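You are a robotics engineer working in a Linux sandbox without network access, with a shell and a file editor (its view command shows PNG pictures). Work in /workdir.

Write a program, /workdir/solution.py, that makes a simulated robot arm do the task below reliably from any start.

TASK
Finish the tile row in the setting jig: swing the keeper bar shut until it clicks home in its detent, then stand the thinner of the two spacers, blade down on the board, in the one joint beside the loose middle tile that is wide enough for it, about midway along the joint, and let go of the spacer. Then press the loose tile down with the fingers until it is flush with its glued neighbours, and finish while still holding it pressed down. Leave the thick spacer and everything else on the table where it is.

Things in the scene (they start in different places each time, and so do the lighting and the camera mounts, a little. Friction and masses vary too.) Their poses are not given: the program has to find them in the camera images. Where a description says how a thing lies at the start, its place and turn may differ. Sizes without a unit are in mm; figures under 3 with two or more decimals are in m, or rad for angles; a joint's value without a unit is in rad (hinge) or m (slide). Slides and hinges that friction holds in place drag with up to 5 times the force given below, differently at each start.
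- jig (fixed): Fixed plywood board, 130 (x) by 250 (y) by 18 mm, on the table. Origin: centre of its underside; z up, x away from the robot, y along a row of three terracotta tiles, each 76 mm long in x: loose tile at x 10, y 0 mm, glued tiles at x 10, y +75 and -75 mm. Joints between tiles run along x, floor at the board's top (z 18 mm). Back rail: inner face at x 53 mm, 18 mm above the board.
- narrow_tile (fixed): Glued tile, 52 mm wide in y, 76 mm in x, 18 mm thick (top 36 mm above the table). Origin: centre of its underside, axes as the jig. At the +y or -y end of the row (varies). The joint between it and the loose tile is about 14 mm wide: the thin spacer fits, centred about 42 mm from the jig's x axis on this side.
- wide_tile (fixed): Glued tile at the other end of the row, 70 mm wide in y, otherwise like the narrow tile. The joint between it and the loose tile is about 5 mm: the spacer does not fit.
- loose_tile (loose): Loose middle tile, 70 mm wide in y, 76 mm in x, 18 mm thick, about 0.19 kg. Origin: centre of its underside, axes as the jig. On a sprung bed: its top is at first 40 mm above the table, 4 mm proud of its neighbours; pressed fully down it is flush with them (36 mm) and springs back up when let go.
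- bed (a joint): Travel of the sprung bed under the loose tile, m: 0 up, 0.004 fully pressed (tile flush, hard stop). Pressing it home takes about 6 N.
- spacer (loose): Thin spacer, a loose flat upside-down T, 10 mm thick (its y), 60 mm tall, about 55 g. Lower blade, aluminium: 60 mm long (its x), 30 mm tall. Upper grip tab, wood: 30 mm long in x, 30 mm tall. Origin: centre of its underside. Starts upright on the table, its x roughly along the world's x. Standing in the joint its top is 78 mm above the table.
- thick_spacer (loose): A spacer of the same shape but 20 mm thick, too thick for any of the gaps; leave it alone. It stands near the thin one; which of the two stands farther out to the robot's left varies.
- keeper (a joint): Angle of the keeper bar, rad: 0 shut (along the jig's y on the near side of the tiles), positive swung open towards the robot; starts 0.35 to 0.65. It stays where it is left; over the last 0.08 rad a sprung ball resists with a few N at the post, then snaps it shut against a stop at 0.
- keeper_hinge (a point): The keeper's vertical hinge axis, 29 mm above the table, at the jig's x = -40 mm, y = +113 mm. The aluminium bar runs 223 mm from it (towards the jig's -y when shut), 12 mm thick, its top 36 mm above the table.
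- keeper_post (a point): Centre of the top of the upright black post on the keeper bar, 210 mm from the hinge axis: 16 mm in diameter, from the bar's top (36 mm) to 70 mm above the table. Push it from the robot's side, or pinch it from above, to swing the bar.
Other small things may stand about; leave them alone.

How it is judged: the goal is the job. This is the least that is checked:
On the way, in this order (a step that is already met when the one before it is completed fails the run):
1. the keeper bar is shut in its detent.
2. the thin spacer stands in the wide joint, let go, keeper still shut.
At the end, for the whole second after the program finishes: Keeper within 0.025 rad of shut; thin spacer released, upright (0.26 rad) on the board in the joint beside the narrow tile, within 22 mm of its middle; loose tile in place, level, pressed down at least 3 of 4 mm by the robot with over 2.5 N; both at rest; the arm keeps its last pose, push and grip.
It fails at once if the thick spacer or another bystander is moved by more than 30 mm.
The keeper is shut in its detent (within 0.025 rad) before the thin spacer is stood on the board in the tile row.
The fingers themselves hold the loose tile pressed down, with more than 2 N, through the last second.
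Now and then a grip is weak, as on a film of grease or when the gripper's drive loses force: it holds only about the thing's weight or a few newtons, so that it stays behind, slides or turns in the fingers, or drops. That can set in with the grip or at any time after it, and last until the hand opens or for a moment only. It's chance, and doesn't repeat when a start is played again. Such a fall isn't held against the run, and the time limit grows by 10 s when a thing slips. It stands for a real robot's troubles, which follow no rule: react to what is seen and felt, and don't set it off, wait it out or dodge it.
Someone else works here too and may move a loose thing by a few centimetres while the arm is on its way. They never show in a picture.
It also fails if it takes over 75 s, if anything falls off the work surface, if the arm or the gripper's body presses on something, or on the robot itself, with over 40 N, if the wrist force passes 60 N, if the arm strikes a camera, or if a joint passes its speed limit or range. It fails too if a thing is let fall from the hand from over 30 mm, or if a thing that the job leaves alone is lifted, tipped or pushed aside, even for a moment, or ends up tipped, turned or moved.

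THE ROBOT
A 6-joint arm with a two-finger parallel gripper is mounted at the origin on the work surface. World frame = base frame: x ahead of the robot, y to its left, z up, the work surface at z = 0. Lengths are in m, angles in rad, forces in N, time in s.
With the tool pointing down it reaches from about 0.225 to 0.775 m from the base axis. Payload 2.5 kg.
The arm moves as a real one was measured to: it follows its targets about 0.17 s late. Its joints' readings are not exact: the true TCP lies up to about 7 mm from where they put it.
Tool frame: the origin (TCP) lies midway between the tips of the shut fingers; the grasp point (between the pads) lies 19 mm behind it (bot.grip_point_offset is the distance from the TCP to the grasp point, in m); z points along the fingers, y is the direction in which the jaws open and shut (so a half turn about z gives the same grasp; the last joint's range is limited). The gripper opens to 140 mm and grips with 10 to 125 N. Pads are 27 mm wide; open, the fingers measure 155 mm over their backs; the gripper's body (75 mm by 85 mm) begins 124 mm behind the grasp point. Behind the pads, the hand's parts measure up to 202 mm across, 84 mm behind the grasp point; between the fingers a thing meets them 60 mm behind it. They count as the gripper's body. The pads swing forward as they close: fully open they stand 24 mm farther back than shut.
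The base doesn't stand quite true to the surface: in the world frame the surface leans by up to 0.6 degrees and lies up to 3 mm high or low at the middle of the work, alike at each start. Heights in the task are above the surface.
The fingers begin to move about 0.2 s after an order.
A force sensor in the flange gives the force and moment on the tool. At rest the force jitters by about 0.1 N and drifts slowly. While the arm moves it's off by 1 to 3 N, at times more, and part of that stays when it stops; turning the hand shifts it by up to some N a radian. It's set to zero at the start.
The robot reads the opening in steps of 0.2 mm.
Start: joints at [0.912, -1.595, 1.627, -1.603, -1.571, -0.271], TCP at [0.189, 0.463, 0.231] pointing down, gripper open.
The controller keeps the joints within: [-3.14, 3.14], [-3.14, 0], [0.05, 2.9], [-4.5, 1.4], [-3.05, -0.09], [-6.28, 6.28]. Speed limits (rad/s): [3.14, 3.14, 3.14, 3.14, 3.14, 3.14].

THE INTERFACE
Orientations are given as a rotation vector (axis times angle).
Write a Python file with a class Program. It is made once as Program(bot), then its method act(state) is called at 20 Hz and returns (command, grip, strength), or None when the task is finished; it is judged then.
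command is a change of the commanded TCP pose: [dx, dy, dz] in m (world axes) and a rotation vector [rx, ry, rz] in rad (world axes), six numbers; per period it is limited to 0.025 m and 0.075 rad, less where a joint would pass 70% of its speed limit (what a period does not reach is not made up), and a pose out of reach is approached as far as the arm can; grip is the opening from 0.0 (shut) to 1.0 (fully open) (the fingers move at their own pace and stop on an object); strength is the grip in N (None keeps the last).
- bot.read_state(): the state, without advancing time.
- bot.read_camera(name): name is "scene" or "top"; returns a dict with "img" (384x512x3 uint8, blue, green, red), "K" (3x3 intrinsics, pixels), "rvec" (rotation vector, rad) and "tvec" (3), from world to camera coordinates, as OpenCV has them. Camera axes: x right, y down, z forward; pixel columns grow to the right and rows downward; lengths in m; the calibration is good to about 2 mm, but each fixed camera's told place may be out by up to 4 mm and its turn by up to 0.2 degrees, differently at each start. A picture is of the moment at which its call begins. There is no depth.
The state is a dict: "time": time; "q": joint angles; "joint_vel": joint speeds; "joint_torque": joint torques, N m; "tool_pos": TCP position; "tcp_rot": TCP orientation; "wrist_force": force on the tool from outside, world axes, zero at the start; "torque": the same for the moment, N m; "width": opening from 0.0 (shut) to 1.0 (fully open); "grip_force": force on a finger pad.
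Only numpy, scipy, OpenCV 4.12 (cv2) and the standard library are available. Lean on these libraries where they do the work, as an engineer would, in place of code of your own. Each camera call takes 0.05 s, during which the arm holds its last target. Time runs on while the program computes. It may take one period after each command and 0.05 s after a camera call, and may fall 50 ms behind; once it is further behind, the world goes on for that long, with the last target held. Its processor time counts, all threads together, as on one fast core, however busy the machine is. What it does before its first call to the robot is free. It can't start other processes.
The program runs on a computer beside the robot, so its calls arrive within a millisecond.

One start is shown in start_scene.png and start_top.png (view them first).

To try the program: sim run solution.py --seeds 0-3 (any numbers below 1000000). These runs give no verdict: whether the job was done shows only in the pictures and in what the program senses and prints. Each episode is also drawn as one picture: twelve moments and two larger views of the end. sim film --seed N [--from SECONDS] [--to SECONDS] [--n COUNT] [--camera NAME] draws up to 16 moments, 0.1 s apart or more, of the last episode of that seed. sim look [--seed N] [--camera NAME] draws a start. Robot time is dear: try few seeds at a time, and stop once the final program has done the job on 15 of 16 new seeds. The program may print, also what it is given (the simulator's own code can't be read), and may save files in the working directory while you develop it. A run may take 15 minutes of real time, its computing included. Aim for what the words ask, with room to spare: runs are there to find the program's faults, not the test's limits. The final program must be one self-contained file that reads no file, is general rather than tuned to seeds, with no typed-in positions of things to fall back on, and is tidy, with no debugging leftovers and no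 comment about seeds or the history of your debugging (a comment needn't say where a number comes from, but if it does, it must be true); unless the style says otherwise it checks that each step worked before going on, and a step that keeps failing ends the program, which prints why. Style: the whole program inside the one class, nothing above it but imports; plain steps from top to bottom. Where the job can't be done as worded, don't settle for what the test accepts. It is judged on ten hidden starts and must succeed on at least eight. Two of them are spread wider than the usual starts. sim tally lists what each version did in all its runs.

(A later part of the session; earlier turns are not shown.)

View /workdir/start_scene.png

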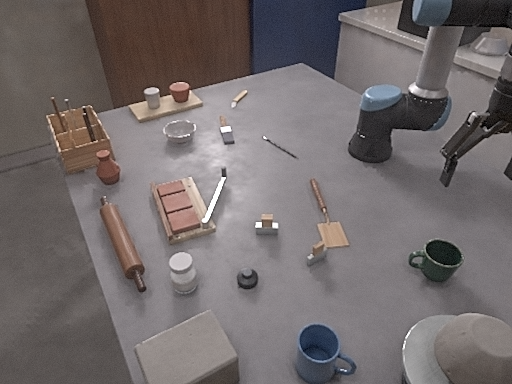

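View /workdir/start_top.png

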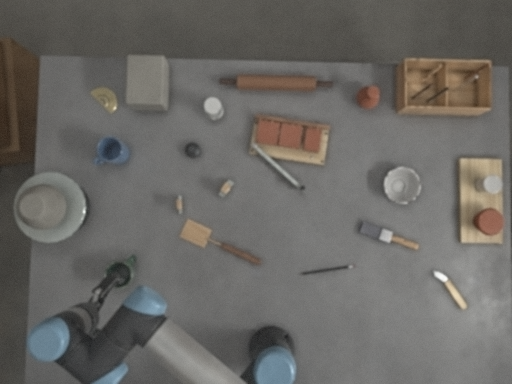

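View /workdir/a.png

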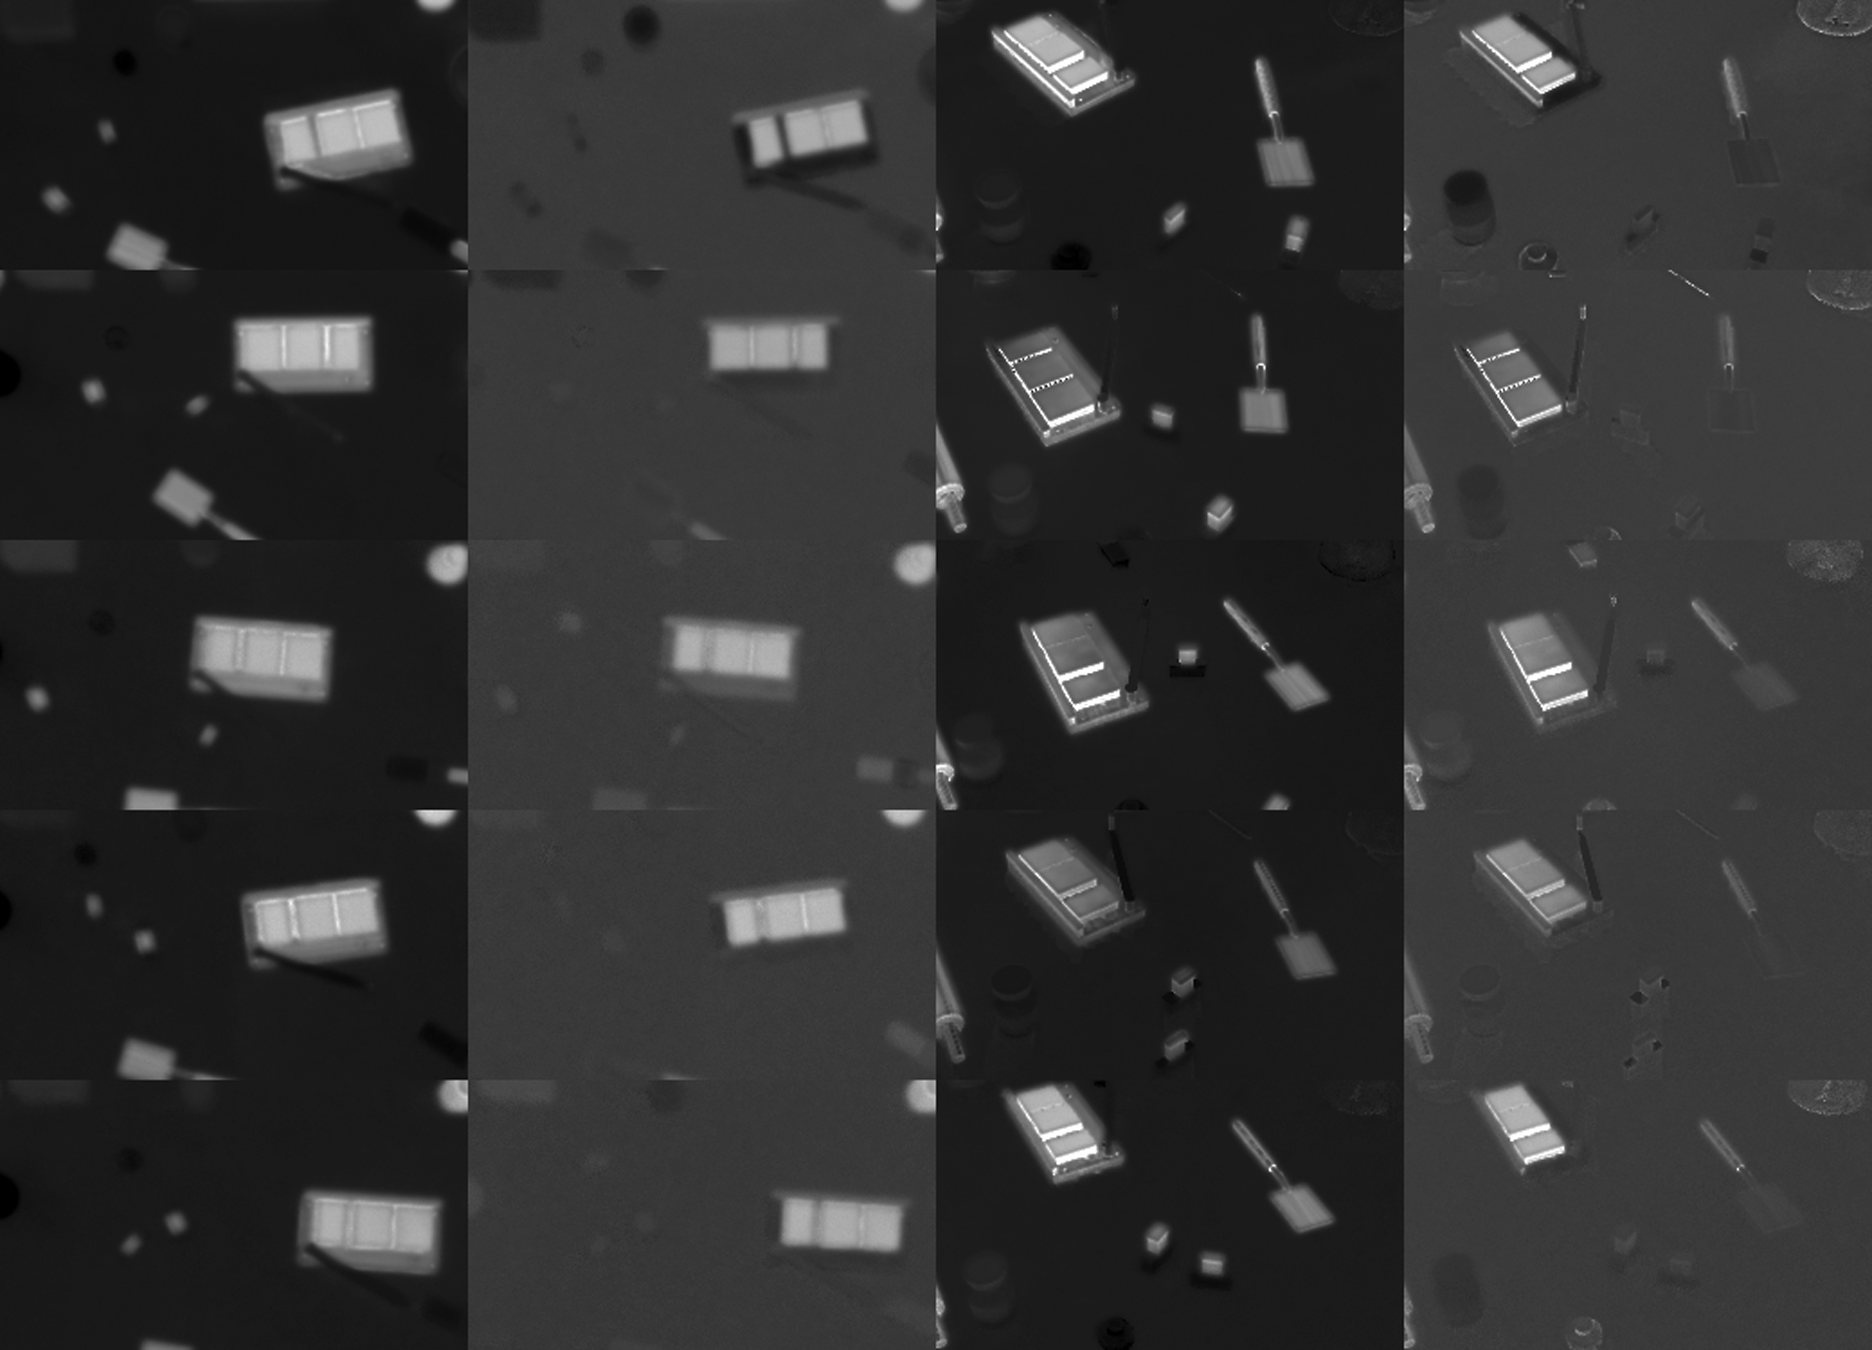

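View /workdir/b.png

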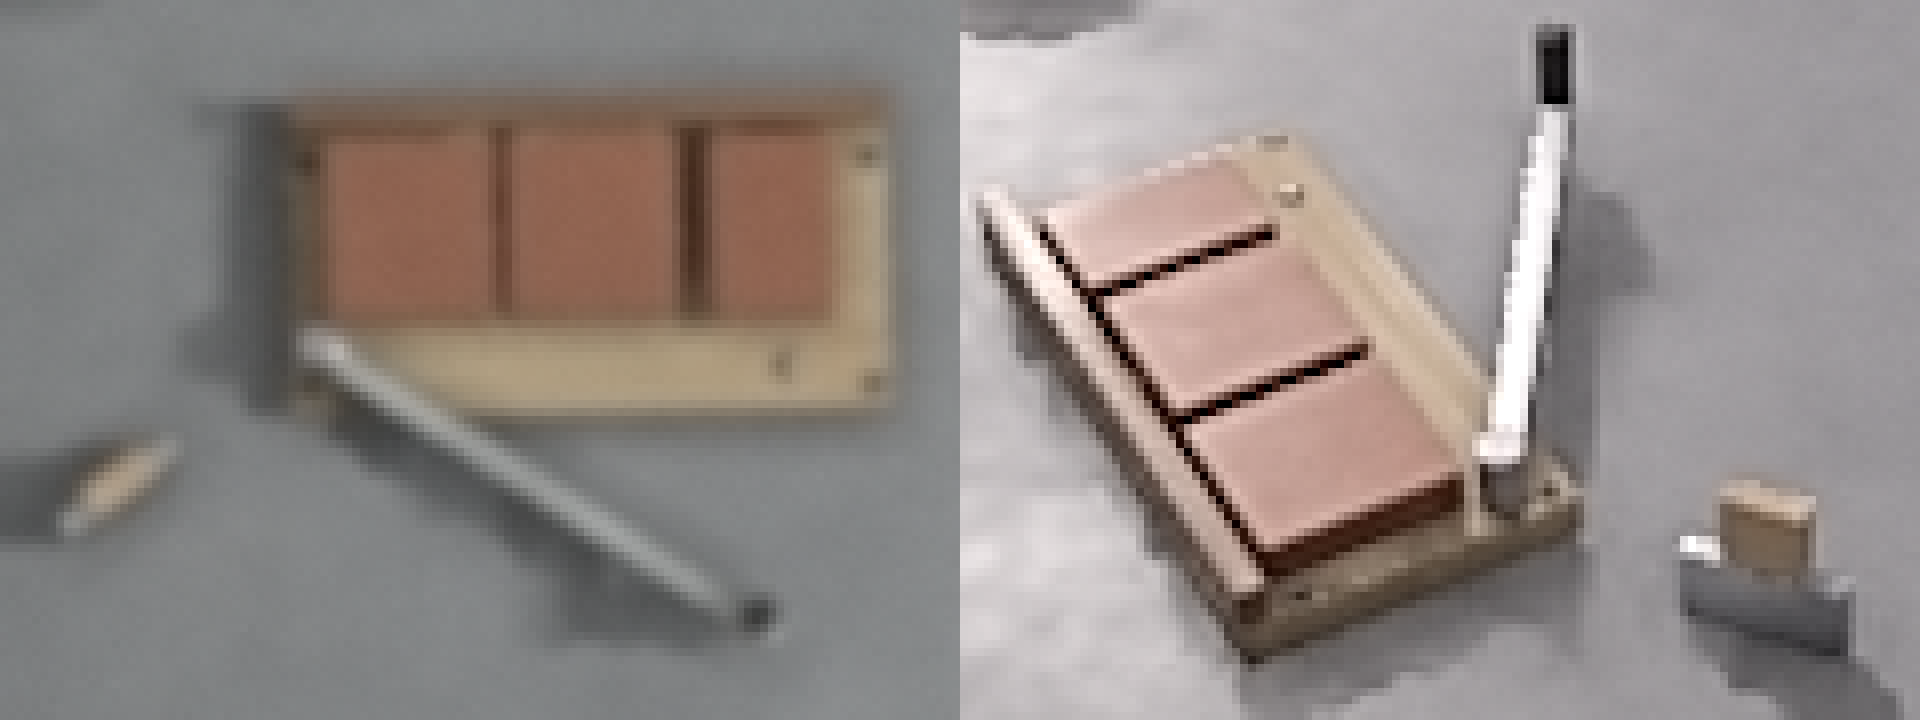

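```bash
cd /workdir; cat > vision.txt <<'E'
    # ------------------------------------------------------------------ seeing

    def look(self, name, frames=2):
        """A camera's calibration and its picture as brightness, warmth (wood) and redness (tile)."""
        shots = [self.bot.read_camera(name) for _ in range(frames)]
        img = np.mean([s["img"] for s in shots], axis=0, dtype=np.float32)
        table = np.median(img[96:288:3, 128:384:3].reshape(-1, 3), axis=0)
        b, g, r = cv2.split(img / table)
        rot = Rotation.from_rotvec(shots[0]["rvec"]).as_matrix()
        return {"P": shots[0]["K"] @ np.c_[rot, shots[0]["tvec"]], "eye": -rot.T @ shots[0]["tvec"],
                "blur": self.BLUR[name], "light": 0.114 * b + 0.587 * g + 0.299 * r,
                "warm": r - b, "red": r - 1.8 * g + 0.8 * b}

    @staticmethod
    def project(view, points):
        h = np.asarray(points) @ view["P"][:, :3].T + view["P"][:, 3]
        return h[..., :2] / h[..., 2:]

    @staticmethod
    def plane_to_picture(view, z):
        return view["P"] @ np.array([[1, 0, 0], [0, 1, 0], [0, 0, z], [0, 0, 1]])

    def unproject(self, view, pixel, z):
        h = np.linalg.solve(self.plane_to_picture(view, z), [*pixel, 1.0])
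        return np.array([h[0] / h[2], h[1] / h[2], z])

    def sample(self, view, channel, points):
        uv = self.project(view, np.atleast_2d(points))
        return ndimage.map_coordinates(view[channel], [uv[..., 1], uv[..., 0]], order=1, mode="nearest")

    @staticmethod
    def turn(yaw):
        c, s = np.cos(yaw), np.sin(yaw)
        return np.array([[c, -s, 0], [s, c, 0], [0, 0, 1]])

    def box(self, origin, rot, centre, size):
        """World corners of a box given in mm in a body's frame."""
        return origin + (np.add(centre, self.CORNERS * size) / 1000) @ rot.T

    def jig_boxes(self, pose, side, angle):
        """Board, tiles, rail, keeper bar and post, each with its material, in drawing order."""
        origin, rot = np.array([pose[0], pose[1], 0]), self.turn(pose[2])
        hinge, bar = origin + rot @ self.HINGE, self.turn(pose[2] - angle)
        return [("board", self.box(origin, rot, (0, 0, 9), (130, 250, 18))),
                ("tile", self.box(origin, rot, (10, -75, 27), (76, 61 + 9 * side, 18))),
                ("tile", self.box(origin, rot, (10, 0, 29), (76, 70, 22))),
                ("tile", self.box(origin, rot, (10, 75, 27), (76, 61 - 9 * side, 18))),
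                ("rail", self.box(origin, rot, (59, 0, 27), (12, 250, 18))),
                ("metal", self.box(hinge, bar, (0, -108, 29), (12, 230, 14))),
                ("post", self.box(hinge, bar, (0, -210, 53), (14, 14, 34)))]

    def spacer_boxes(self, origin, rot, thickness):
        return [("metal", self.box(origin, rot, (0, 0, 15), (60, thickness * 1000, 30))),
                ("wood", self.box(origin, rot, (0, 0, 45), (30, thickness * 1000, 30)))]

    def window(self, view, boxes, margin):
        """The pixels round a model that a fit may use: their slice, coordinates and mask."""
        uv = self.project(view, np.vstack([corners for _, corners in boxes]))
        mask = np.zeros(view["light"].shape, np.uint8)
        hull = cv2.convexHull(np.clip(uv.round(), 0, np.array(mask.shape[::-1]) - 1).astype(np.int32))
        cv2.fillConvexPoly(mask, hull, 1)
        cv2.polylines(mask, [hull], True, 1, 2 * margin)
        x, y, w, h = cv2.boundingRect(mask)
        area = np.s_[y:y + h, x:x + w]
        v, u = np.mgrid[area]
        return area, np.float32([u.ravel(), v.ravel(), np.ones(u.size)]), mask[area] > 0

    def mismatch(self, view, window, boxes):
        """Picture minus drawn model, given the best brightness per face and colour per material."""
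        area, pixels, mask = window
        layers, materials, free = [], [], np.ones(mask.size, np.float32)
        for material, corners in reversed(boxes):
            quads = corners[self.FACES]
            centres = quads.mean(1)
            facing = np.sum((centres - corners.mean(0)) * (view["eye"] - centres), axis=1) > 0
            uv = self.project(view, quads[facing])
            normals = (np.roll(uv, -1, axis=1) - uv)[..., ::-1] * (1, -1)
            normals /= np.linalg.norm(normals, axis=2, keepdims=True) + 1e-9
            normals *= np.sign(np.sum(normals * (uv.mean(1, keepdims=True) - uv), axis=2, keepdims=True))
            edges = np.dstack([normals, -np.sum(normals * uv, axis=2)]).astype(np.float32)
            inside = 0.5 * np.tanh(2.0 * (edges @ pixels))
            cover = np.maximum(inside[:, :2] + inside[:, 2:], 0).prod(axis=1)
            layers += list(cover * free)
            materials += [material] * len(cover)
            free = free * np.maximum(1 - cover.sum(0), 0)
        faces = np.transpose(layers)
        groups = faces @ np.float32([[m == name for name in sorted(set(materials))] for m in materials])
        errors = []
        for stack, blur, channels, weight in ((faces, view["blur"][0], ["light"], 0.25),
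                                              (groups, view["blur"][1], ["warm", "red"], 1.0)):
            stack = np.ascontiguousarray(np.c_[stack, np.ones(mask.size, np.float32)])
            model = cv2.GaussianBlur(stack.reshape(*mask.shape, -1), (0, 0), blur)[mask].astype(float)
            seen = np.transpose([view[c][area][mask] for c in channels])
            shades = np.linalg.solve(model.T @ model + 0.05 * np.eye(model.shape[1]), model.T @ seen)
            errors.append(weight * (seen - model @ shades).ravel())
        return np.concatenate(errors)

    def fit(self, views, model, guess, scale, margin=5, steps=12):
        """Fit model(parameters, view number) to the views. Returns parameters and unexplained share."""
        guess, scale = np.array(guess, float), np.array(scale, float)
        windows = [self.window(v, model(guess, i), margin) for i, v in enumerate(views)]

        def errors(x):
            parts = [self.mismatch(v, w, model(guess + x * scale, i))
                     for i, (v, w) in enumerate(zip(views, windows))]
            return np.concatenate(parts + [0.01 * x])

        def slopes(x):
            here = errors(x)
            return np.transpose([(errors(x + d) - here) / 0.05 for d in 0.05 * np.eye(len(x))])

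        best = least_squares(errors, np.zeros(len(guess)), slopes, x_scale=3.0, ftol=2e-3, max_nfev=steps)
        total = sum(weight ** 2 * v[c][area][mask].var() * mask.sum()
                    for v, (area, _, mask) in zip(views, windows)
                    for c, weight in (("light", 0.25), ("warm", 1), ("red", 1)))
        return guess + best.x * scale, 2 * best.cost / total

    def find_jig(self, top, scene):
        """The jig's pose (x, y, yaw) in each camera, the narrow tile's side (+1, -1), the keeper's angle."""
        cell = 0.004
        grid = np.array([[cell, 0, 0.15], [0, cell, -0.7], [0, 0, 1]])
        plan = cv2.warpPerspective(top["red"], self.plane_to_picture(top, 0.036) @ grid, (190, 350),
                                   flags=cv2.INTER_LINEAR | cv2.WARP_INVERSE_MAP)
        y, x = np.mgrid[-36:37, -28:29] * cell
        matches = []
        for yaw in np.arange(-0.9, 0.91, 0.06):
            c, s = np.cos(yaw), np.sin(yaw)
            row = np.float32((abs(c * x + s * y) < 0.040) & (abs(c * y - s * x) < 0.106))
            _, score, _, at = cv2.minMaxLoc(cv2.matchTemplate(plan, row, cv2.TM_CCOEFF_NORMED))
            matches.append((score, yaw, *(grid @ [at[0] + 28, at[1] + 36, 1])[:2]))
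        score, yaw, *middle = max(matches)
        self.require(score > 0.6, "the tile row is not to be seen")
        fits = []
        for side in (1, -1):
            pose = [*(middle - self.turn(yaw)[:2, :2] @ [0.012, -0.0045 * side]), yaw]
            angle = self.rough_keeper_angle([top, scene], pose)
            found, misfit = self.fit([top], lambda p, _: self.jig_boxes(p, side, p[3]),
                                     [*pose, angle], [0.001, 0.001, 0.01, 0.01])
            fits.append((misfit, side, found))
        misfit, side, found = min(fits, key=lambda f: f[0])
        self.require(misfit < 0.3, "what is seen does not match the jig")
        second, _ = self.fit([scene], lambda p, _: self.jig_boxes(p, side, p[3]),
                             found, [0.001, 0.001, 0.01, 0.01])
        print("jig", round(score, 2), [round(f[0], 3) for f in fits], round(_, 3), side, found.round(4), ((second - found) * 1000).round(1))  #D
        return found, second, side

    def rough_keeper_angle(self, views, pose):
        """The angle at which the cameras show a bright grey bar that ends in a black post."""
        angles = np.arange(-0.04, 1.0, 0.01)
        hinge = [pose[0], pose[1], 0] + self.turn(pose[2]) @ self.HINGE
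        rots = np.array([self.turn(pose[2] - a) for a in angles])

        def mean(view, channel, points):
            values = self.sample(view, channel, hinge + np.einsum("aij,pj->api", rots, points))
            return np.minimum(values, 1.4).mean(1)

        bar = np.array([(0, -r, 0.036) for r in np.linspace(0.06, 0.19, 14)])
        post = [(0, -self.POST_ARM, z) for z in np.linspace(0.05, 0.068, 4)]
        beside = np.vstack([bar + (0.012, 0, 0), bar - (0.012, 0, 0)])
        score = sum(mean(v, "light", bar) - mean(v, "light", beside) - mean(v, "light", post)
                    - mean(v, "warm", bar) for v in views)
        return angles[np.argmax(score)]

    def find_spacers(self, top, scene):
        """Every upright spacer in view as (x, y, yaw, thickness, scene camera's dx, dy), thinnest first."""
        count, _, stats, centres = cv2.connectedComponentsWithStats(np.uint8(top["warm"] > 0.15))
        found = []
        for (_, _, w, h, area), pixel in zip(stats[1:], centres[1:]):
            tab = self.unproject(top, pixel, 0.055)
            if area < 8 or max(w, h) > 19 or not 0.2 < np.hypot(*tab[:2]) < 0.85:
                continue
            if self.sample(scene, "warm", tab + [*self.scene_shift, -0.005])[0] < 0.08:
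                continue

            def model(p, i):
                return self.spacer_boxes([*(p[:2] + i * p[4:]), 0], self.turn(p[2]), p[3])

            guesses = [np.array([*tab[:2], yaw, 0.014, *self.scene_shift]) for yaw in (-1.2, -0.4, 0.4, 1.2)]
            scale = [0.001, 0.001, 0.1, 0.001, 0.001, 0.001]
            rough, _ = min((self.fit([top, scene], model, g, scale, 6, 4) for g in guesses), key=lambda f: f[1])
            spacer, misfit = self.fit([top, scene], model, rough, scale, 3)
            print("  spacer", area, spacer[:3].round(4), (spacer[3:] * 1000).round(1), round(misfit, 3))  #D
            if misfit < 0.45:
                found.append(spacer)
        return sorted(found, key=lambda s: s[3])
E
cat > head.txt <<'E'
import itertools

import cv2
import numpy as np
from scipy import ndimage
from scipy.optimize import least_squares
from scipy.spatial.transform import Rotation


class Program:
    HINGE = np.array([-0.040, 0.113, 0.0])
    POST_ARM = 0.210
    BLUR = {"top": (0.8, 1.5), "scene": (0.3, 1.3)}
    CORNERS = np.array(list(itertools.product((-0.5, 0.5), repeat=3)))
    FACES = np.array([[0, 1, 3, 2], [4, 5, 7, 6], [0, 1, 5, 4], [2, 3, 7, 6], [0, 2, 6, 4], [1, 3, 7, 5]])
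    def require(self,ok,why):
        if not ok: raise RuntimeError(why)
E
cat head.txt vision.txt > vis.py
cat > tv.py <<'E'
import os;os.environ['OMP_NUM_THREADS']=os.environ['OPENBLAS_NUM_THREADS']='1'
import pickle,time,numpy as np,cv2,sys
from vis import Program
np.set_printoptions(suppress=True,linewidth=150)
class B:
    def __init__(s,d): s.d=d;s.i=0
    def read_camera(s,n): s.i+=1; return s.d[n][s.i%3]
def crop(p,v,img,boxes,half,k):
    c=p.project(v,np.vstack([b for _,b in boxes])).mean(0).round().astype(int)-half
    im=cv2.resize(img[c[1]:c[1]+2*half,c[0]:c[0]+2*half],None,fx=k,fy=k,interpolation=cv2.INTER_CUBIC)
    for _,b in boxes:
        cv2.polylines(im,[(((p.project(v,b[f])-c+.5)*k-.5)*16).astype(np.int32) for f in p.FACES[5:]],True,(0,255,0),1,cv2.LINE_AA,4)
    return im
R=[]
for s in range(20):
    d=pickle.load(open(f'data/s{s}.pk','rb'));p=Program();p.bot=B(d);t=time.time()
    top,sc=p.look('top'),p.look('scene');print(s,end=' ')
    a,b,side=p.find_jig(top,sc);p.scene_shift=(b-a)[:2];t1=time.time()
    sp=p.find_spacers(top,sc);print('   t',round(t1-t,2),round(time.time()-t1,2))
    r=[crop(p,top,d['top'][0]['img'],p.jig_boxes(a,side,a[3]),53,3)[:156,:156],crop(p,sc,d['scene'][0]['img'],p.jig_boxes(b,side,b[3]),53,3)[:156,:156]]
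    for q in (sp+sp)[:2]:
        for i,(v,n) in enumerate(((top,'top'),(sc,'scene'))): r.append(crop(p,v,d[n][0]['img'],p.spacer_boxes([*(q[:2]+i*q[4:]),0],p.turn(q[2]),q[3]),16,5)[:156,:156])
    R.append(np.hstack(r))
cv2.imwrite('a.png',np.hstack([np.vstack(R[:10]),np.vstack(R[10:])]))
E
python3 tv.py
```

View /workdir/a.png

```text
0 jig 0.92 [np.float64(0.077), np.float64(0.056)] 0.123 -1 [ 0.5765 -0.2048 -0.1987  0.6176] [-8.7 -2.6  3.2 -5.4]
  spacer 78 [0.5648 0.2067 0.0564] [21.4 -8.6 -2.8] 0.115
  spacer 54 [ 0.4031  0.3733 -0.153 ] [12.5 -8.2 -2.5] 0.105
   t 0.36 0.23
1 jig 0.87 [np.float64(0.04), np.float64(0.073)] 0.054 1 [ 0.5735 -0.1263  0.1726  0.4985] [ 5.8 -0.3  0.4  1.2]
  spacer 24 [0.5939 0.2984 0.3361] [11.1  6.1 -2.2] 0.095
  spacer 74 [0.4716 0.3929 0.686 ] [20.2  8.  -2.5] 0.078
   t 0.27 0.23
2 jig 0.93 [np.float64(0.065), np.float64(0.033)] 0.097 -1 [ 0.6104 -0.0976 -0.1655  0.484 ] [ -5.6  11.8  -1.1 -35.2]
  spacer 83 [ 0.5486  0.1735 -0.3688] [21.1 -3.5  8.5] 0.068
  spacer 64 [ 0.5047  0.3218 -0.4822] [11.9 -2.7  7.3] 0.079
   t 0.32 0.22
3 jig 0.93 [np.float64(0.063), np.float64(0.039)] 0.137 -1 [ 0.6656 -0.0452  0.0354  0.6077] [  0.4   6.6  -2.7 -26.3]
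  spacer 87 [0.5849 0.3389 0.3999] [20.2  1.2  5.4] 0.1
  spacer 50 [ 0.5631  0.1494 -0.8543] [13.   0.4  5.7] 0.145
   t 0.29 0.23
4 jig 0.92 [np.float64(0.04), np.float64(0.068)] 0.11 1 [ 0.6276 -0.1164 -0.1717  0.4231] [  3.    2.8   7.5 -17. ]
  spacer 40 [ 0.6368  0.1436 -0.0115] [11.8  2.8  3.6] 0.152
  spacer 92 [0.5309 0.3728 0.2728] [20.   0.8  2.9] 0.109
   t 0.22 0.25
5 jig 0.93 [np.float64(0.052), np.float64(0.03)] 0.092 -1 [ 0.6892  0.0102 -0.0899  0.5188] [ 2.5  0.6 13.  -5.3]
  spacer 40 [0.5104 0.3323 0.1589] [10.2  3.  -0. ] 0.176
  spacer 71 [ 0.4964  0.2364 -0.038 ] [20.4  3.8 -0.3] 0.179
   t 0.25 0.23
6 jig 0.93 [np.float64(0.07), np.float64(0.037)] 0.057 -1 [ 0.5775 -0.1037 -0.0496  0.6219] [4.5 2.9 0.8 6.8]
  spacer 61 [0.5164 0.1952 0.3489] [20.8  5.8  3.6] 0.094
  spacer 48 [ 0.4205  0.4386 -0.0081] [11.7  7.9  4. ] 0.111
   t 0.26 0.23
7 jig 0.94 [np.float64(0.034), np.float64(0.058)] 0.068 1 [ 0.6073  0.0893 -0.1083  0.59  ] [ -1.9   5.3  -8.3 -22.5]
  spacer 81 [ 0.4899  0.2347 -0.2222] [21.3  0.2  4.3] 0.08
  spacer 49 [ 0.4424  0.2934 -0.9165] [ 41.7 -16.1  -6.1] 0.312
   t 0.24 0.25
8 jig 0.93 [np.float64(0.067), np.float64(0.038)] 0.072 -1 [ 0.6474 -0.0238  0.1135  0.526 ] [  1.    2.5  -6.1 -35.2]
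  spacer 86 [ 0.5614  0.2274 -0.391 ] [21.9  3.   2.5] 0.107
  spacer 55 [0.4246 0.3975 0.2165] [11.2  4.9  4. ] 0.121
   t 0.26 0.23
9 jig 0.93 [np.float64(0.077), np.float64(0.05)] 0.166 -1 [ 0.5391 -0.1715  0.1023  0.5979] [ -5.    7.    7.9 -23.4]
  spacer 83 [0.5238 0.4328 0.5234] [20.  -5.3  3.6] 0.116
  spacer 44 [ 0.4789  0.2596 -0.4412] [11.7 -4.4  5.5] 0.217
   t 0.3 0.22
10 jig 0.92 [np.float64(0.041), np.float64(0.067)] 0.111 1 [ 0.669  -0.1797 -0.1454  0.5069] [  0.9   3.2   4.1 -18.4]
  spacer 67 [ 0.5597  0.1983 -0.0178] [21.4  2.1  4.6] 0.107
  spacer 53 [ 0.5021  0.452  -0.4605] [12.5  1.9  4.7] 0.098
   t 0.23 0.23
11 jig 0.92 [np.float64(0.035), np.float64(0.063)] 0.15 1 [ 0.6579 -0.0731 -0.1869  0.5896] [  5.    2.6  13.2 -10.1]
  spacer 96 [ 0.5248  0.3479 -0.3675] [21.3  5.9  2.1] 0.081
  spacer 47 [0.4723 0.1316 0.1004] [11.8  5.6  1.9] 0.136
   t 0.27 0.26
12 jig 0.92 [np.float64(0.04), np.float64(0.061)] 0.071 1 [ 0.6607  0.0134 -0.1332  0.5809] [0.8 0.9 2.3 0.5]
  spacer 42 [ 0.6223  0.3135 -0.0501] [10.4  1.7  1. ] 0.14
  spacer 83 [ 0.5966  0.4351 -0.5895] [20.3  1.9  1.3] 0.086
   t 0.22 0.25
13 jig 0.9 [np.float64(0.04), np.float64(0.056)] 0.12 1 [ 0.6117  0.0128 -0.0972  0.5513] [ -4.7   1.4  -2.3 -22.5]
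  spacer 80 [0.5402 0.4232 0.4099] [19.8 -3.2 -0. ] 0.116
  spacer 34 [ 0.4701  0.1121 -0.5146] [14.6 -3.7  1.8] 0.147
   t 0.27 0.23
14 jig 0.93 [np.float64(0.037), np.float64(0.069)] 0.106 1 [ 0.6058 -0.0915  0.1432  0.4454] [ 3.3  4.1  2.6 -9.5]
  spacer 27 [0.6266 0.313  0.1843] [10.   4.5  1.9] 0.243
  spacer 58 [0.5639 0.2182 0.2614] [20.2  5.2  3.1] 0.251
   t 0.24 0.25
15 jig 0.92 [np.float64(0.025), np.float64(0.061)] 0.065 1 [ 0.5688 -0.0874 -0.1855  0.462 ] [ 0.5  3.5 -2.  -3.5]
  spacer 25 [0.5764 0.1985 0.038 ] [11.2  3.   3.2] 0.198
  spacer 63 [0.5351 0.4108 0.626 ] [19.8  3.4  1. ] 0.15
   t 0.21 0.24
16 jig 0.91 [np.float64(0.042), np.float64(0.07)] 0.073 1 [ 0.5597 -0.0921 -0.0685  0.3634] [  3.9  15.1   1.8 -20.3]
  spacer 33 [0.5243 0.1704 0.2453] [10.1  6.8 13.9] 0.263
  spacer 80 [ 0.4655  0.388  -0.4449] [20.3  6.7 12. ] 0.116
   t 0.25 0.26
17 jig 0.94 [np.float64(0.048), np.float64(0.078)] 0.063 1 [ 0.5455 -0.1657 -0.0553  0.4464] [ 9.4 -3.4  0.3 -2.4]
  spacer 57 [0.5543 0.1886 0.4925] [20.4  8.9 -2.6] 0.124
  spacer 28 [ 0.5127  0.2685 -0.6728] [13.5  9.3 -2.8] 0.151
   t 0.3 0.24
18 jig 0.92 [np.float64(0.036), np.float64(0.059)] 0.109 1 [ 0.6606 -0.0249 -0.1671  0.5797] [ 1.2  5.4  0.  -6.2]
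  spacer 69 [0.5102 0.2032 0.5077] [19.8  2.1  5.2] 0.183
  spacer 41 [ 0.4957  0.3285 -0.0655] [10.8  3.3  5.2] 0.177
   t 0.26 0.24
19 jig 0.93 [np.float64(0.035), np.float64(0.065)] 0.078 1 [ 0.6386 -0.1305 -0.1747  0.3813] [ -5.3  -1.1   2.1 -15.9]
  spacer 35 [ 0.5495  0.1311 -0.9823] [11.4 -3.   0.5] 0.128
  spacer 79 [0.5067 0.3983 0.424 ] [20.  -1.5  0.5] 0.09
   t 0.24 0.23
```

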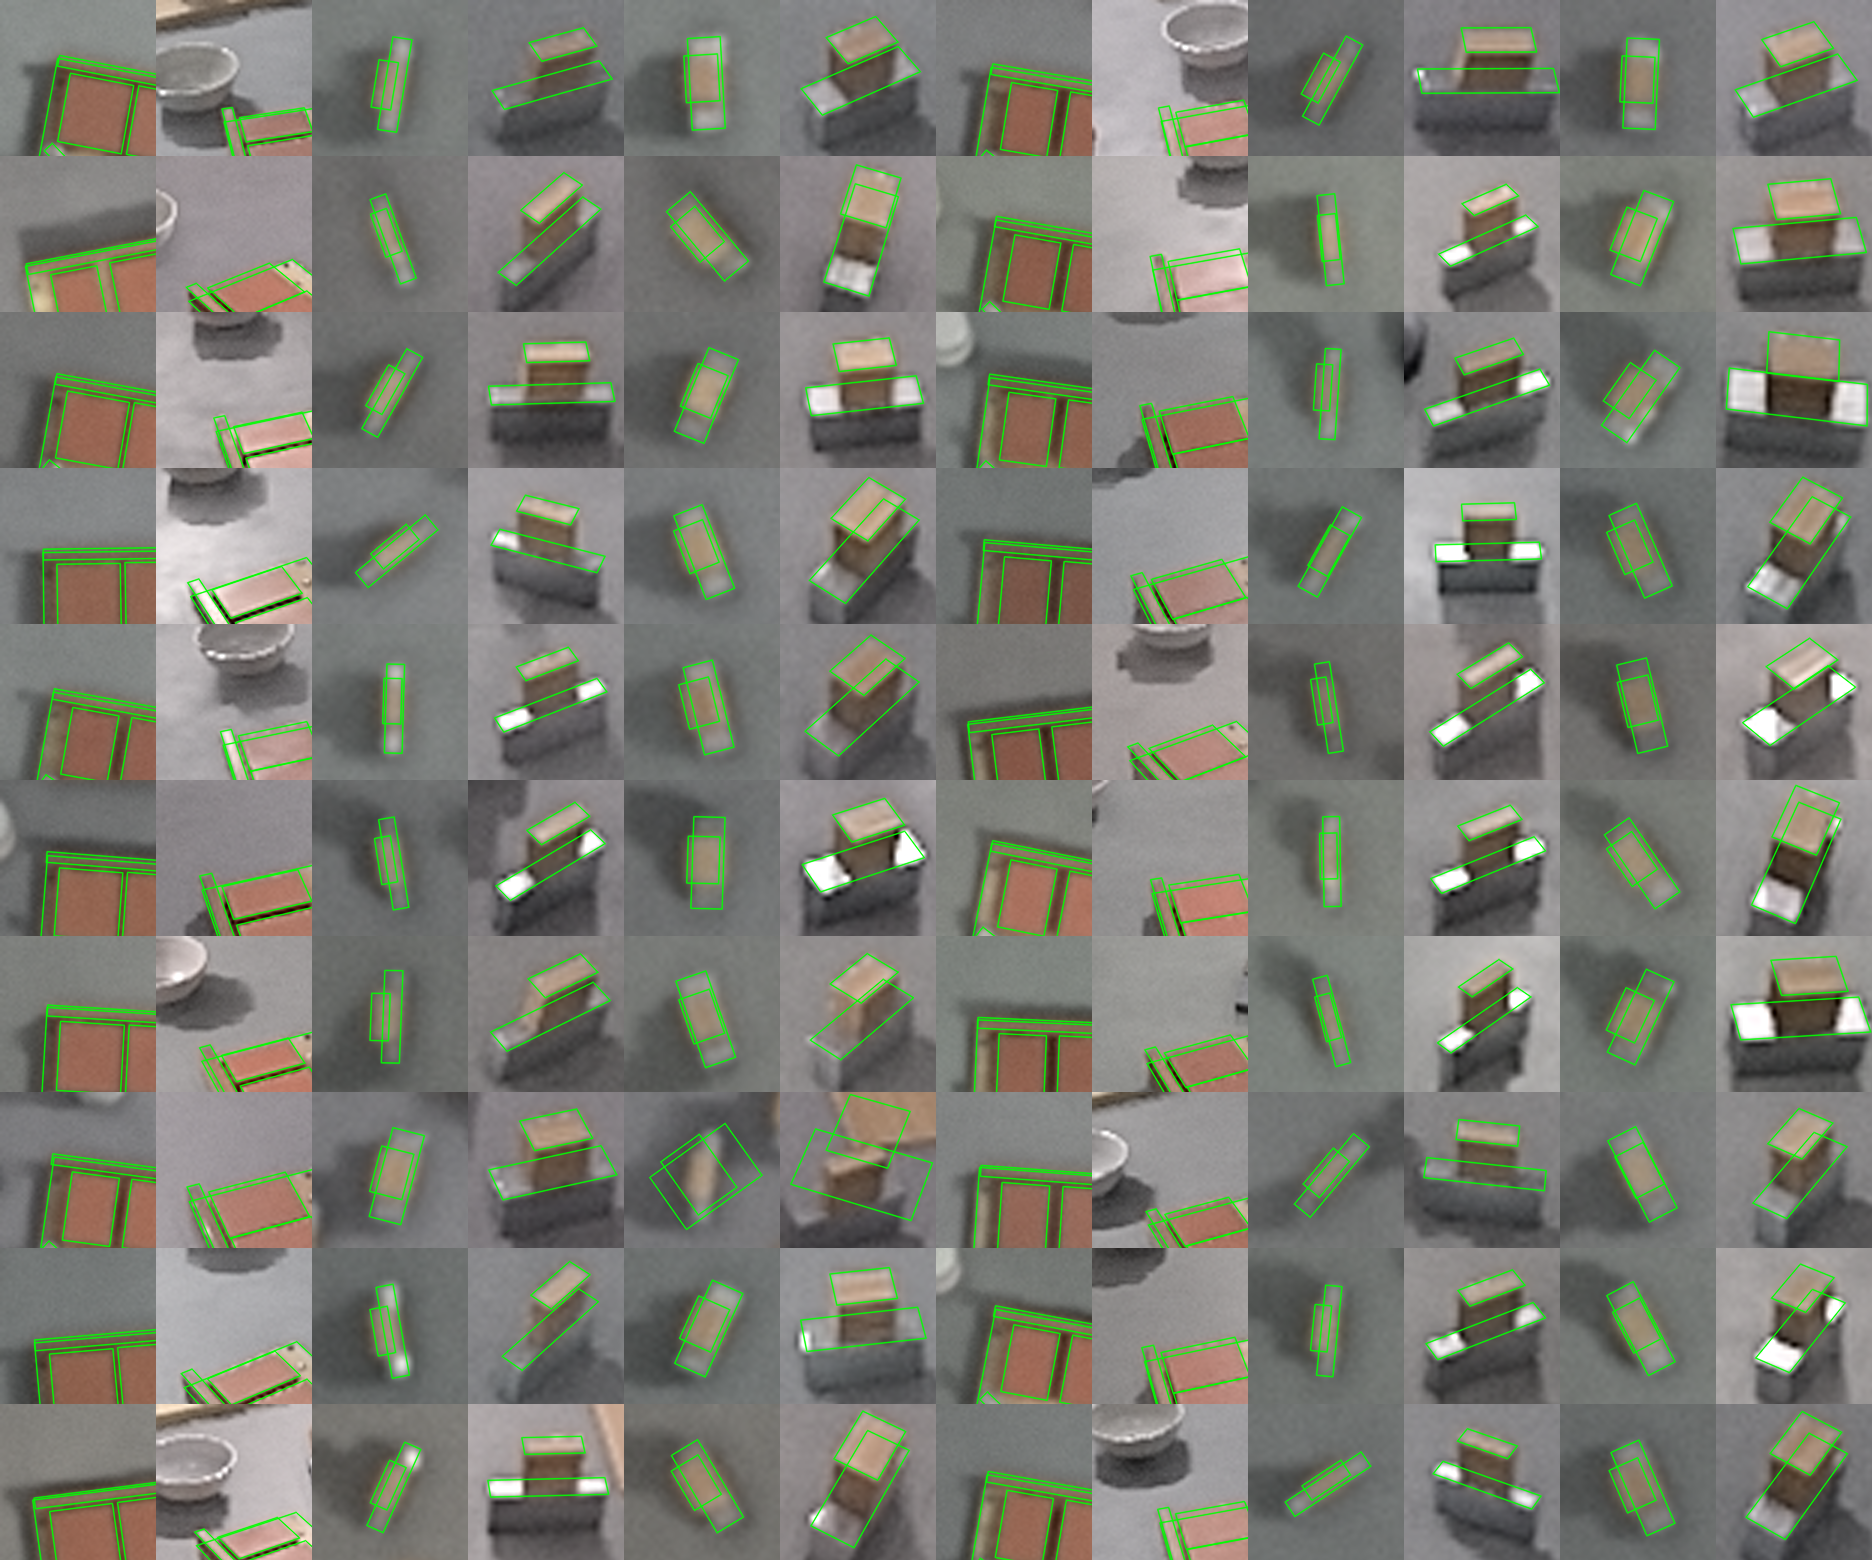

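```bash
cd /workdir; python3 - <<'E'
t=open('vision.txt').read()
t=t.replace('''"warm": r - b, "red": r - 1.8 * g + 0.8 * b}''','''"warm": r - b, "red": r - 1.8 * g + 0.8 * b, "usable": np.ones(r.shape, bool)}''')
t=t.replace('''mask[area] > 0
''','''(mask[area] > 0) & view["usable"][area]
''')
t=t.replace('''        count, _, stats, centres = cv2.connectedComponentsWithStats(np.uint8(top["warm"] > 0.15))
''','''        _, labels, stats, centres = cv2.connectedComponentsWithStats(np.uint8(top["warm"] > 0.11))
        large = np.uint8((stats[:, 2:4].max(1) > 19)[labels] & (labels > 0))
        behind = sum(cv2.warpPerspective(large, self.plane_to_picture(scene, z)
                                         @ [[1, 0, self.scene_shift[0]], [0, 1, self.scene_shift[1]], [0, 0, 1]]
                                         @ np.linalg.inv(self.plane_to_picture(top, z)), large.shape[::-1])
                     for z in (0.0, 0.018))
        top = dict(top, usable=cv2.dilate(large, np.ones((3, 3))) == 0)
        scene = dict(scene, usable=cv2.dilate(behind, np.ones((3, 3))) == 0)
''')
t=t.replace("scale = [0.001, 0.001, 0.1, 0.001, 0.001, 0.001]","scale = [0.001, 0.001, 0.1, 0.001, 0.0003, 0.0003]")
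t=t.replace('''        total = sum(weight ** 2 * v[c][area][mask].var() * mask.sum()
                    for v, (area, _, mask) in zip(views, windows)''','''        total = sum(weight ** 2 * v[c][area][mask].var() * mask.sum()
                    for v, (area, _, mask) in zip(views, windows) if mask.any()''')
t=t.replace('''round(misfit, 3))  #D
            if misfit''','''round(misfit, 3), self.sample(top, "warm", tab).round(2))  #D
            if TOPONLY: q = self.fit([top], model, rough, scale, 3)[0]; print("         toponly", round(q[2] - spacer[2], 2), round(q[3] * 1000, 1))  #T
            if misfit''')
open('vision.txt','w').write(t)
E
(echo TOPONLY=1; cat head.txt vision.txt) > vis.py; python3 tv.py | grep -v '^   t ' | cut -c1-90 | paste - - - - - | sed 's/jig[^\t]*//; s/  */ /g'
cat > exp.txt <<'E'
    def __init__(self, bot):
        self.bot = bot; self.steps = self.job(); self.log=[]; self.pics={}; self.tag=''
    def act(self, state):
        self.state = state
        try:
            c = next(self.steps, None)
        except RuntimeError as e:
            print(e); c=None
        self.log.append((self.tag,state,self.target.copy()))
        if c is None:
            import pickle
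            pickle.dump((self.log,self.pics),open('data/log_%d.pk'%self.key,'wb')); print('key',self.key)
        return c
    def step(self, pos=None, yaw=None):
        pos = self.target if pos is None else np.array(pos,float)
        yaw = self.yaw if yaw is None else yaw
        c = [*(pos-self.target),0,0,yaw-self.yaw]
        self.target, self.yaw = pos, yaw
        return c, self.gap/0.14, self.strength
    def wait(self,t):
        for _ in range(round(t*20)): yield self.step()
    def move(self,pos,yaw=None,speed=0.35,settle=0.0):
        p0,y0=self.target.copy(),self.yaw
        yaw=y0 if yaw is None else yaw
        d=np.linalg.norm(pos-p0)
        n=int(20*max(1.57*d/speed,1.57*abs(yaw-y0)/1.3,np.sqrt(5*d/1.5)))+1
        for i in range(1,n+1):
            s=.5-.5*np.cos(np.pi*i/n)
            yield self.step(p0+s*(pos-p0),y0+s*(yaw-y0))
        yield from self.wait(settle)
    def tare(self):
        f=[]
        for _ in range(3):
            yield self.step(); f.append(self.state['wrist_force'])
        self.zero=np.mean(f,0)
    def force(self): return self.state['wrist_force']-self.zero
    def probe(self,d,dist,speed,limit):
        for _ in range(int(dist/speed*20)):
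            if -self.force()@d>limit: return True
            yield self.step(self.target+d*speed/20)
        return False
    def snap(self,n): self.pics[n]={c:self.bot.read_camera(c) for c in ('top','scene')},self.state
    def job(self):
        self.target=self.state['tool_pos'].copy(); R=Rotation.from_rotvec(self.state['tcp_rot']).as_matrix(); self.yaw=np.arctan2(R[1,0],R[0,0])
        self.gap=0;self.strength=40
        top,scene=self.look('top'),self.look('scene'); self.key=int(top['eye'][0]*1e6)
        a,b,side=self.find_jig(top,scene); self.scene_shift=(b-a)[:2]
        j=(a+b)/2; yaw=j[2]; J=self.turn(yaw); o=np.array([*j[:2],0]); Z=np.array([0,0,1.])
        arc=lambda an,back,z: o+J@self.HINGE+self.turn(yaw-an)@[-back,-.21,z]
        self.tag='go'
        yield from self.move(arc(j[3],.035,.12),yaw-j[3]+np.pi/2)
        yield from self.move(arc(j[3],.035,.05),speed=.12,settle=.3)
        yield from self.tare(); self.snap('post')
        self.tag='swing'
        for an in np.arange(j[3],0.06,-.012): yield self.step(arc(an,.035,.05),yaw-an+np.pi/2)
        self.tag='click'
        r=yield from self.probe(J[:,0],.05,.012,14)
        yield from self.wait(.4)
        print('stop',r,(J.T@(self.state['tool_pos']-arc(0,0,.05))*1000).round(1),self.force().round(1))
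        self.tag='back'
        yield from self.move(self.target-J[:,0]*.008)
        yield from self.move(self.target+Z*.05)
        self.gap=.046; self.strength=10
        yield from self.move(arc(0,0,.1),yaw)
        yield from self.move(arc(0,0,.048),speed=.1,settle=.3)
        yield from self.tare()
        self.tag='pinch'
        for i in range(70):
            f=self.force()@J[:,1]
            if abs(f)<3: self.gap=max(self.gap-.001,.008)
            yield self.step(self.target+J[:,1]*np.clip(f*.00002,-.0005,.0005))
        e=J.T@(self.state['tool_pos']-arc(0,0,.048)); print('pinch',(e*1000).round(1),self.force().round(1),self.state['width']*140,self.state['grip_force'])
        self.snap('pinch')
        off=J[:,1]*e[1]; o=o+off
        self.gap=.04;self.tag='up'
        yield from self.wait(.5)
        yield from self.move(self.target+Z*.09,settle=.2)
        self.snap('shut')
        top,scene=self.look('top'),self.look('scene')
        print('keeper',self.rough_keeper_angle([scene],b),self.fit([scene],lambda p,_:self.jig_boxes(b,side,p[0]),[0],[.01]))
        s=self.find_spacers(top,scene)[0]
        p=np.array([*(s[:2]+s[4:]/2),0])+off
        self.tag='fetch'
        yield from self.move(p+Z*.12,s[2],settle=.2); self.snap('hover')
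        yield from self.move(p+Z*.032,speed=.1,settle=.3); self.snap('down')
        yield from self.tare()
        self.gap=0;self.strength=40;self.tag='grip'
        yield from self.wait(1); self.snap('grip')
        print('grip',self.force().round(1),self.state['width']*140,self.state['grip_force'])
        self.tag='carry'
        yield from self.move(p+Z*.135,settle=.3);self.snap('lift')
        q=o+J@[.01,side*.042,0]
        yield from self.move(q+Z*.135,yaw)
        yield from self.move(q+Z*.085,settle=.3);self.snap('over')
        yield from self.tare();self.tag='insert'
        r=yield from self.probe(-Z,.045,.012,3)
        yield from self.wait(.4)
        print('insert',r,self.state['tool_pos'][2],self.force().round(1))
        self.gap=.03;self.tag='release'
        yield from self.wait(.6)
        yield from self.move(q+Z*.12,settle=.2);self.gap=0
        q=o+J@[.01,0,0]
        yield from self.move(q+Z*.12,settle=.2);self.snap('placed')
        yield from self.move(q+Z*.054,settle=.3)
        yield from self.tare();self.tag='press'
        r=yield from self.probe(-Z,.03,.006,10)
        yield from self.wait(1)
        print('press',r,self.state['tool_pos'][2],self.force().round(1));self.snap('end')
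E
(cat head.txt exp.txt; grep -v '#T' vision.txt) > exp.py; time sim run exp.py --seeds 0-1
```

```text
0 	 spacer 100 [0.5649 0.2068 0.0565] [21.5 -8.7 -2.8] 0.116 [0.38]	 toponly -0.04 20.8	 spacer 73 [ 0.4031 0.3733 -0.1531] [12.5 -8.3 -2.5] 0.105 [0.3]	 toponly -0.01 11.7
1 	 spacer 41 [0.594 0.2984 0.3364] [11.1 6.1 -2.3] 0.096 [0.21]	 toponly -0.02 14.3	 spacer 97 [0.4716 0.3929 0.6859] [20.2 8. -2.5] 0.078 [0.32]	 toponly 0.03 22.4
2 	 spacer 103 [ 0.5486 0.1735 -0.3683] [21.1 -3.5 8.5] 0.068 [0.41]	 toponly 0.0 21.8	 spacer 82 [ 0.5048 0.3218 -0.4837] [12. -2.8 7.3] 0.079 [0.35]	 toponly -0.01 13.6
3 	 spacer 107 [0.5849 0.339 0.4001] [20.2 1.1 5.4] 0.1 [0.4]	 toponly -0.03 21.6	 spacer 65 [ 0.5631 0.1494 -0.8541] [13. 0.4 5.7] 0.145 [0.3]	 toponly -0.01 13.1
4 	 spacer 55 [ 0.6369 0.1436 -0.0113] [11.8 2.7 3.5] 0.152 [0.27]	 toponly -0.0 12.6	 spacer 111 [0.5309 0.3728 0.2725] [20. 0.8 2.8] 0.109 [0.4]	 toponly -0.02 21.3
5 	 spacer 60 [0.5105 0.3324 0.1591] [10.2 2.9 -0.1] 0.176 [0.27]	 toponly -0.03 12.0	 spacer 92 [ 0.4965 0.2364 -0.0377] [20.4 3.7 -0.4] 0.179 [0.35]	 toponly -0.05 21.1
6 	 spacer 83 [0.5164 0.1952 0.351 ] [20.7 5.7 3.4] 0.097 [0.33]	 toponly -0.03 21.3	 spacer 67 [ 0.4205 0.4386 -0.0079] [11.8 7.8 3.9] 0.111 [0.27]	 toponly -0.0 11.7
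7 	 spacer 99 [ 0.4899 0.2347 -0.2222] [21.3 0.1 4.3] 0.08 [0.39]	 toponly 0.01 21.6	 spacer 67 [ 0.442 0.2943 -0.0931] [12.4 1.3 4.4] 0.118 [0.31]	 toponly 0.02 12.6
8 	 spacer 104 [ 0.5614 0.2274 -0.3911] [21.9 3. 2.4] 0.107 [0.42]	 toponly 0.0 21.3	 spacer 74 [0.4247 0.3976 0.217 ] [11.2 4.8 3.9] 0.12 [0.33]	 toponly -0.01 11.6
9 	 spacer 108 [0.5238 0.4328 0.5243] [20.1 -5.3 3.6] 0.117 [0.34]	 toponly -0.02 21.3	 spacer 64 [ 0.4789 0.2596 -0.4385] [11.9 -4.5 5.3] 0.165 [0.27]	 toponly -0.07 12.8
10 	 spacer 84 [ 0.5597 0.1983 -0.0174] [21.5 2.1 4.5] 0.11 [0.36]	 toponly -0.01 21.5	 spacer 72 [ 0.5021 0.452 -0.4603] [12.5 1.8 4.6] 0.098 [0.31]	 toponly -0.02 12.8
11 	 spacer 116 [ 0.5248 0.3479 -0.3675] [21.3 5.8 2. ] 0.081 [0.43]	 toponly -0.02 21.7	 spacer 65 [0.4724 0.1316 0.1007] [11.8 5.5 1.9] 0.136 [0.29]	 toponly -0.0 15.5
12 	 spacer 62 [ 0.6224 0.3136 -0.0502] [10.4 1.6 1. ] 0.14 [0.26]	 toponly -0.01 12.2	 spacer 105 [ 0.5967 0.4352 -0.5896] [20.3 1.8 1.1] 0.086 [0.35]	 toponly 0.04 19.8
13 	 spacer 99 [0.5402 0.4232 0.4101] [19.7 -3.2 -0.1] 0.116 [0.35]	 toponly -0.03 20.2	 spacer 52 [ 0.4701 0.1121 -0.5145] [14.6 -3.7 1.8] 0.148 [0.25]	 toponly -0.03 13.2
14 	 spacer 43 [0.6268 0.313 0.1843] [10. 4.3 1.8] 0.243 [0.21]	 toponly -0.01 13.2	 spacer 76 [0.564 0.2183 0.2604] [20.3 5. 3. ] 0.254 [0.3]	 toponly 0.06 22.7
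15 	 spacer 44 [0.5765 0.1985 0.0381] [11.2 2.9 3.1] 0.197 [0.2]	 toponly -0.01 12.1	 spacer 83 [0.5353 0.4109 0.6254] [19.9 3.2 0.9] 0.151 [0.29]	 toponly 0.01 21.2
16 	 spacer 49 [0.5246 0.1706 0.2458] [10.1 6.4 13.7] 0.263 [0.24]	 toponly -0.01 15.0	 spacer 100 [ 0.4656 0.388 -0.4448] [20.3 6.6 11.9] 0.112 [0.35]	 toponly 0.02 20.7
17 	 spacer 77 [0.5543 0.1886 0.4925] [20.4 8.9 -2.6] 0.124 [0.31]	 toponly -0.04 21.8	 spacer 44 [ 0.5127 0.2686 -0.6769] [13.6 9.3 -2.9] 0.151 [0.22]	 toponly -0.04 13.2
18 	 spacer 87 [0.5103 0.2033 0.5076] [19.8 2. 5.2] 0.183 [0.34]	 toponly -0.04 21.7	 spacer 60 [ 0.4957 0.3286 -0.0655] [10.8 3.3 5.1] 0.177 [0.27]	 toponly 0.01 12.1
19 	 spacer 48 [ 0.5495 0.1311 -0.9821] [11.5 -3. 0.5] 0.128 [0.26]	 toponly 0.04 13.3	 spacer 99 [0.5068 0.3984 0.424 ] [20. -1.6 0.4] 0.09 [0.36]	 toponly -0.04 21.0
seed 0: ran (43.06 s, 0.56 s of it while the program computed)
  peaks (forces smoothed over 0.04 s; joint_speed as a share of its limit): {'wrist_N': 26.67, 'joint_speed': 0.4}
  printed:
    jig 0.92 [np.float64(0.078), np.float64(0.057)] 0.124 -1 [ 0.5765 -0.2048 -0.1987  0.6179] [-8.7 -2.5  3.6 -6. ]
    stop True [-9.1  2.5 -0.4] [-26.2   8.   12.1]
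    pinch [0.  0.5 0. ] [0.1 0.4 0.3] 15.39 9.692675471305847
    keeper 0.010000000000000009 (array([-0.01130132]), np.float64(0.11041906728805731))
      spacer 103 [0.5649 0.2068 0.0534] [21.2 -8.8 -2.8] 0.103 [0.39]
      spacer 60 [ 0.4029  0.3734 -0.1525] [12.2 -8.3 -2.4] 0.072 [0.26]
    grip [ 0.1 -0.  -0. ] 8.379 40.704413652420044
    insert True 0.053399291513857944 [-4.6  3.2 23.6]
    press True 0.0397885132470088 [-7.6  4.4 20.2]
    key 412399
seed 1: ran (41.15 s, 0.65 s of it while the program computed)
  peaks (forces smoothed over 0.04 s; joint_speed as a share of its limit): {'wrist_N': 29.57, 'joint_speed': 0.4}
  printed:
    jig 0.87 [np.float64(0.04), np.float64(0.073)] 0.053 1 [ 0.5735 -0.1263  0.1727  0.4981] [ 5.8 -0.3  0.5  1.7]
    stop True [-10.4   2.7  -0.4] [-25.9   1.2  12. ]
    pinch [-0.  -7.4  0.5] [ 0.8 -6.5  1.2] 19.152 3.2847775518894196
    keeper 0.010000000000000009 (array([0.02831726]), np.float64(0.056526427372905176))
      spacer 48 [0.594  0.2983 0.3239] [10.7  6.  -2.1] 0.07 [0.22]
      spacer 120 [0.4717 0.3931 0.679 ] [20.2  8.  -2.7] 0.09 [0.41]
      spacer 66 [ 0.3673 -0.3329  1.1675] [20.2 10.6  7.9] 0.222 [0.36]
    grip [-0.1  0.   0.1] 8.379 41.976712346076965
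    insert True 0.050753977014083 [-5.6  1.5 24.1]
    press True 0.0393533661131056 [-8.3  2.6 19.6]
    key 397322
seed 0 drawn, picture: /workdir/pics/film_22_0.png
seed 1 drawn, picture: /workdir/pics/film_22_1.png
2 run

real	0m32.828s
user	0m0.021s
sys	0m0.004s
```

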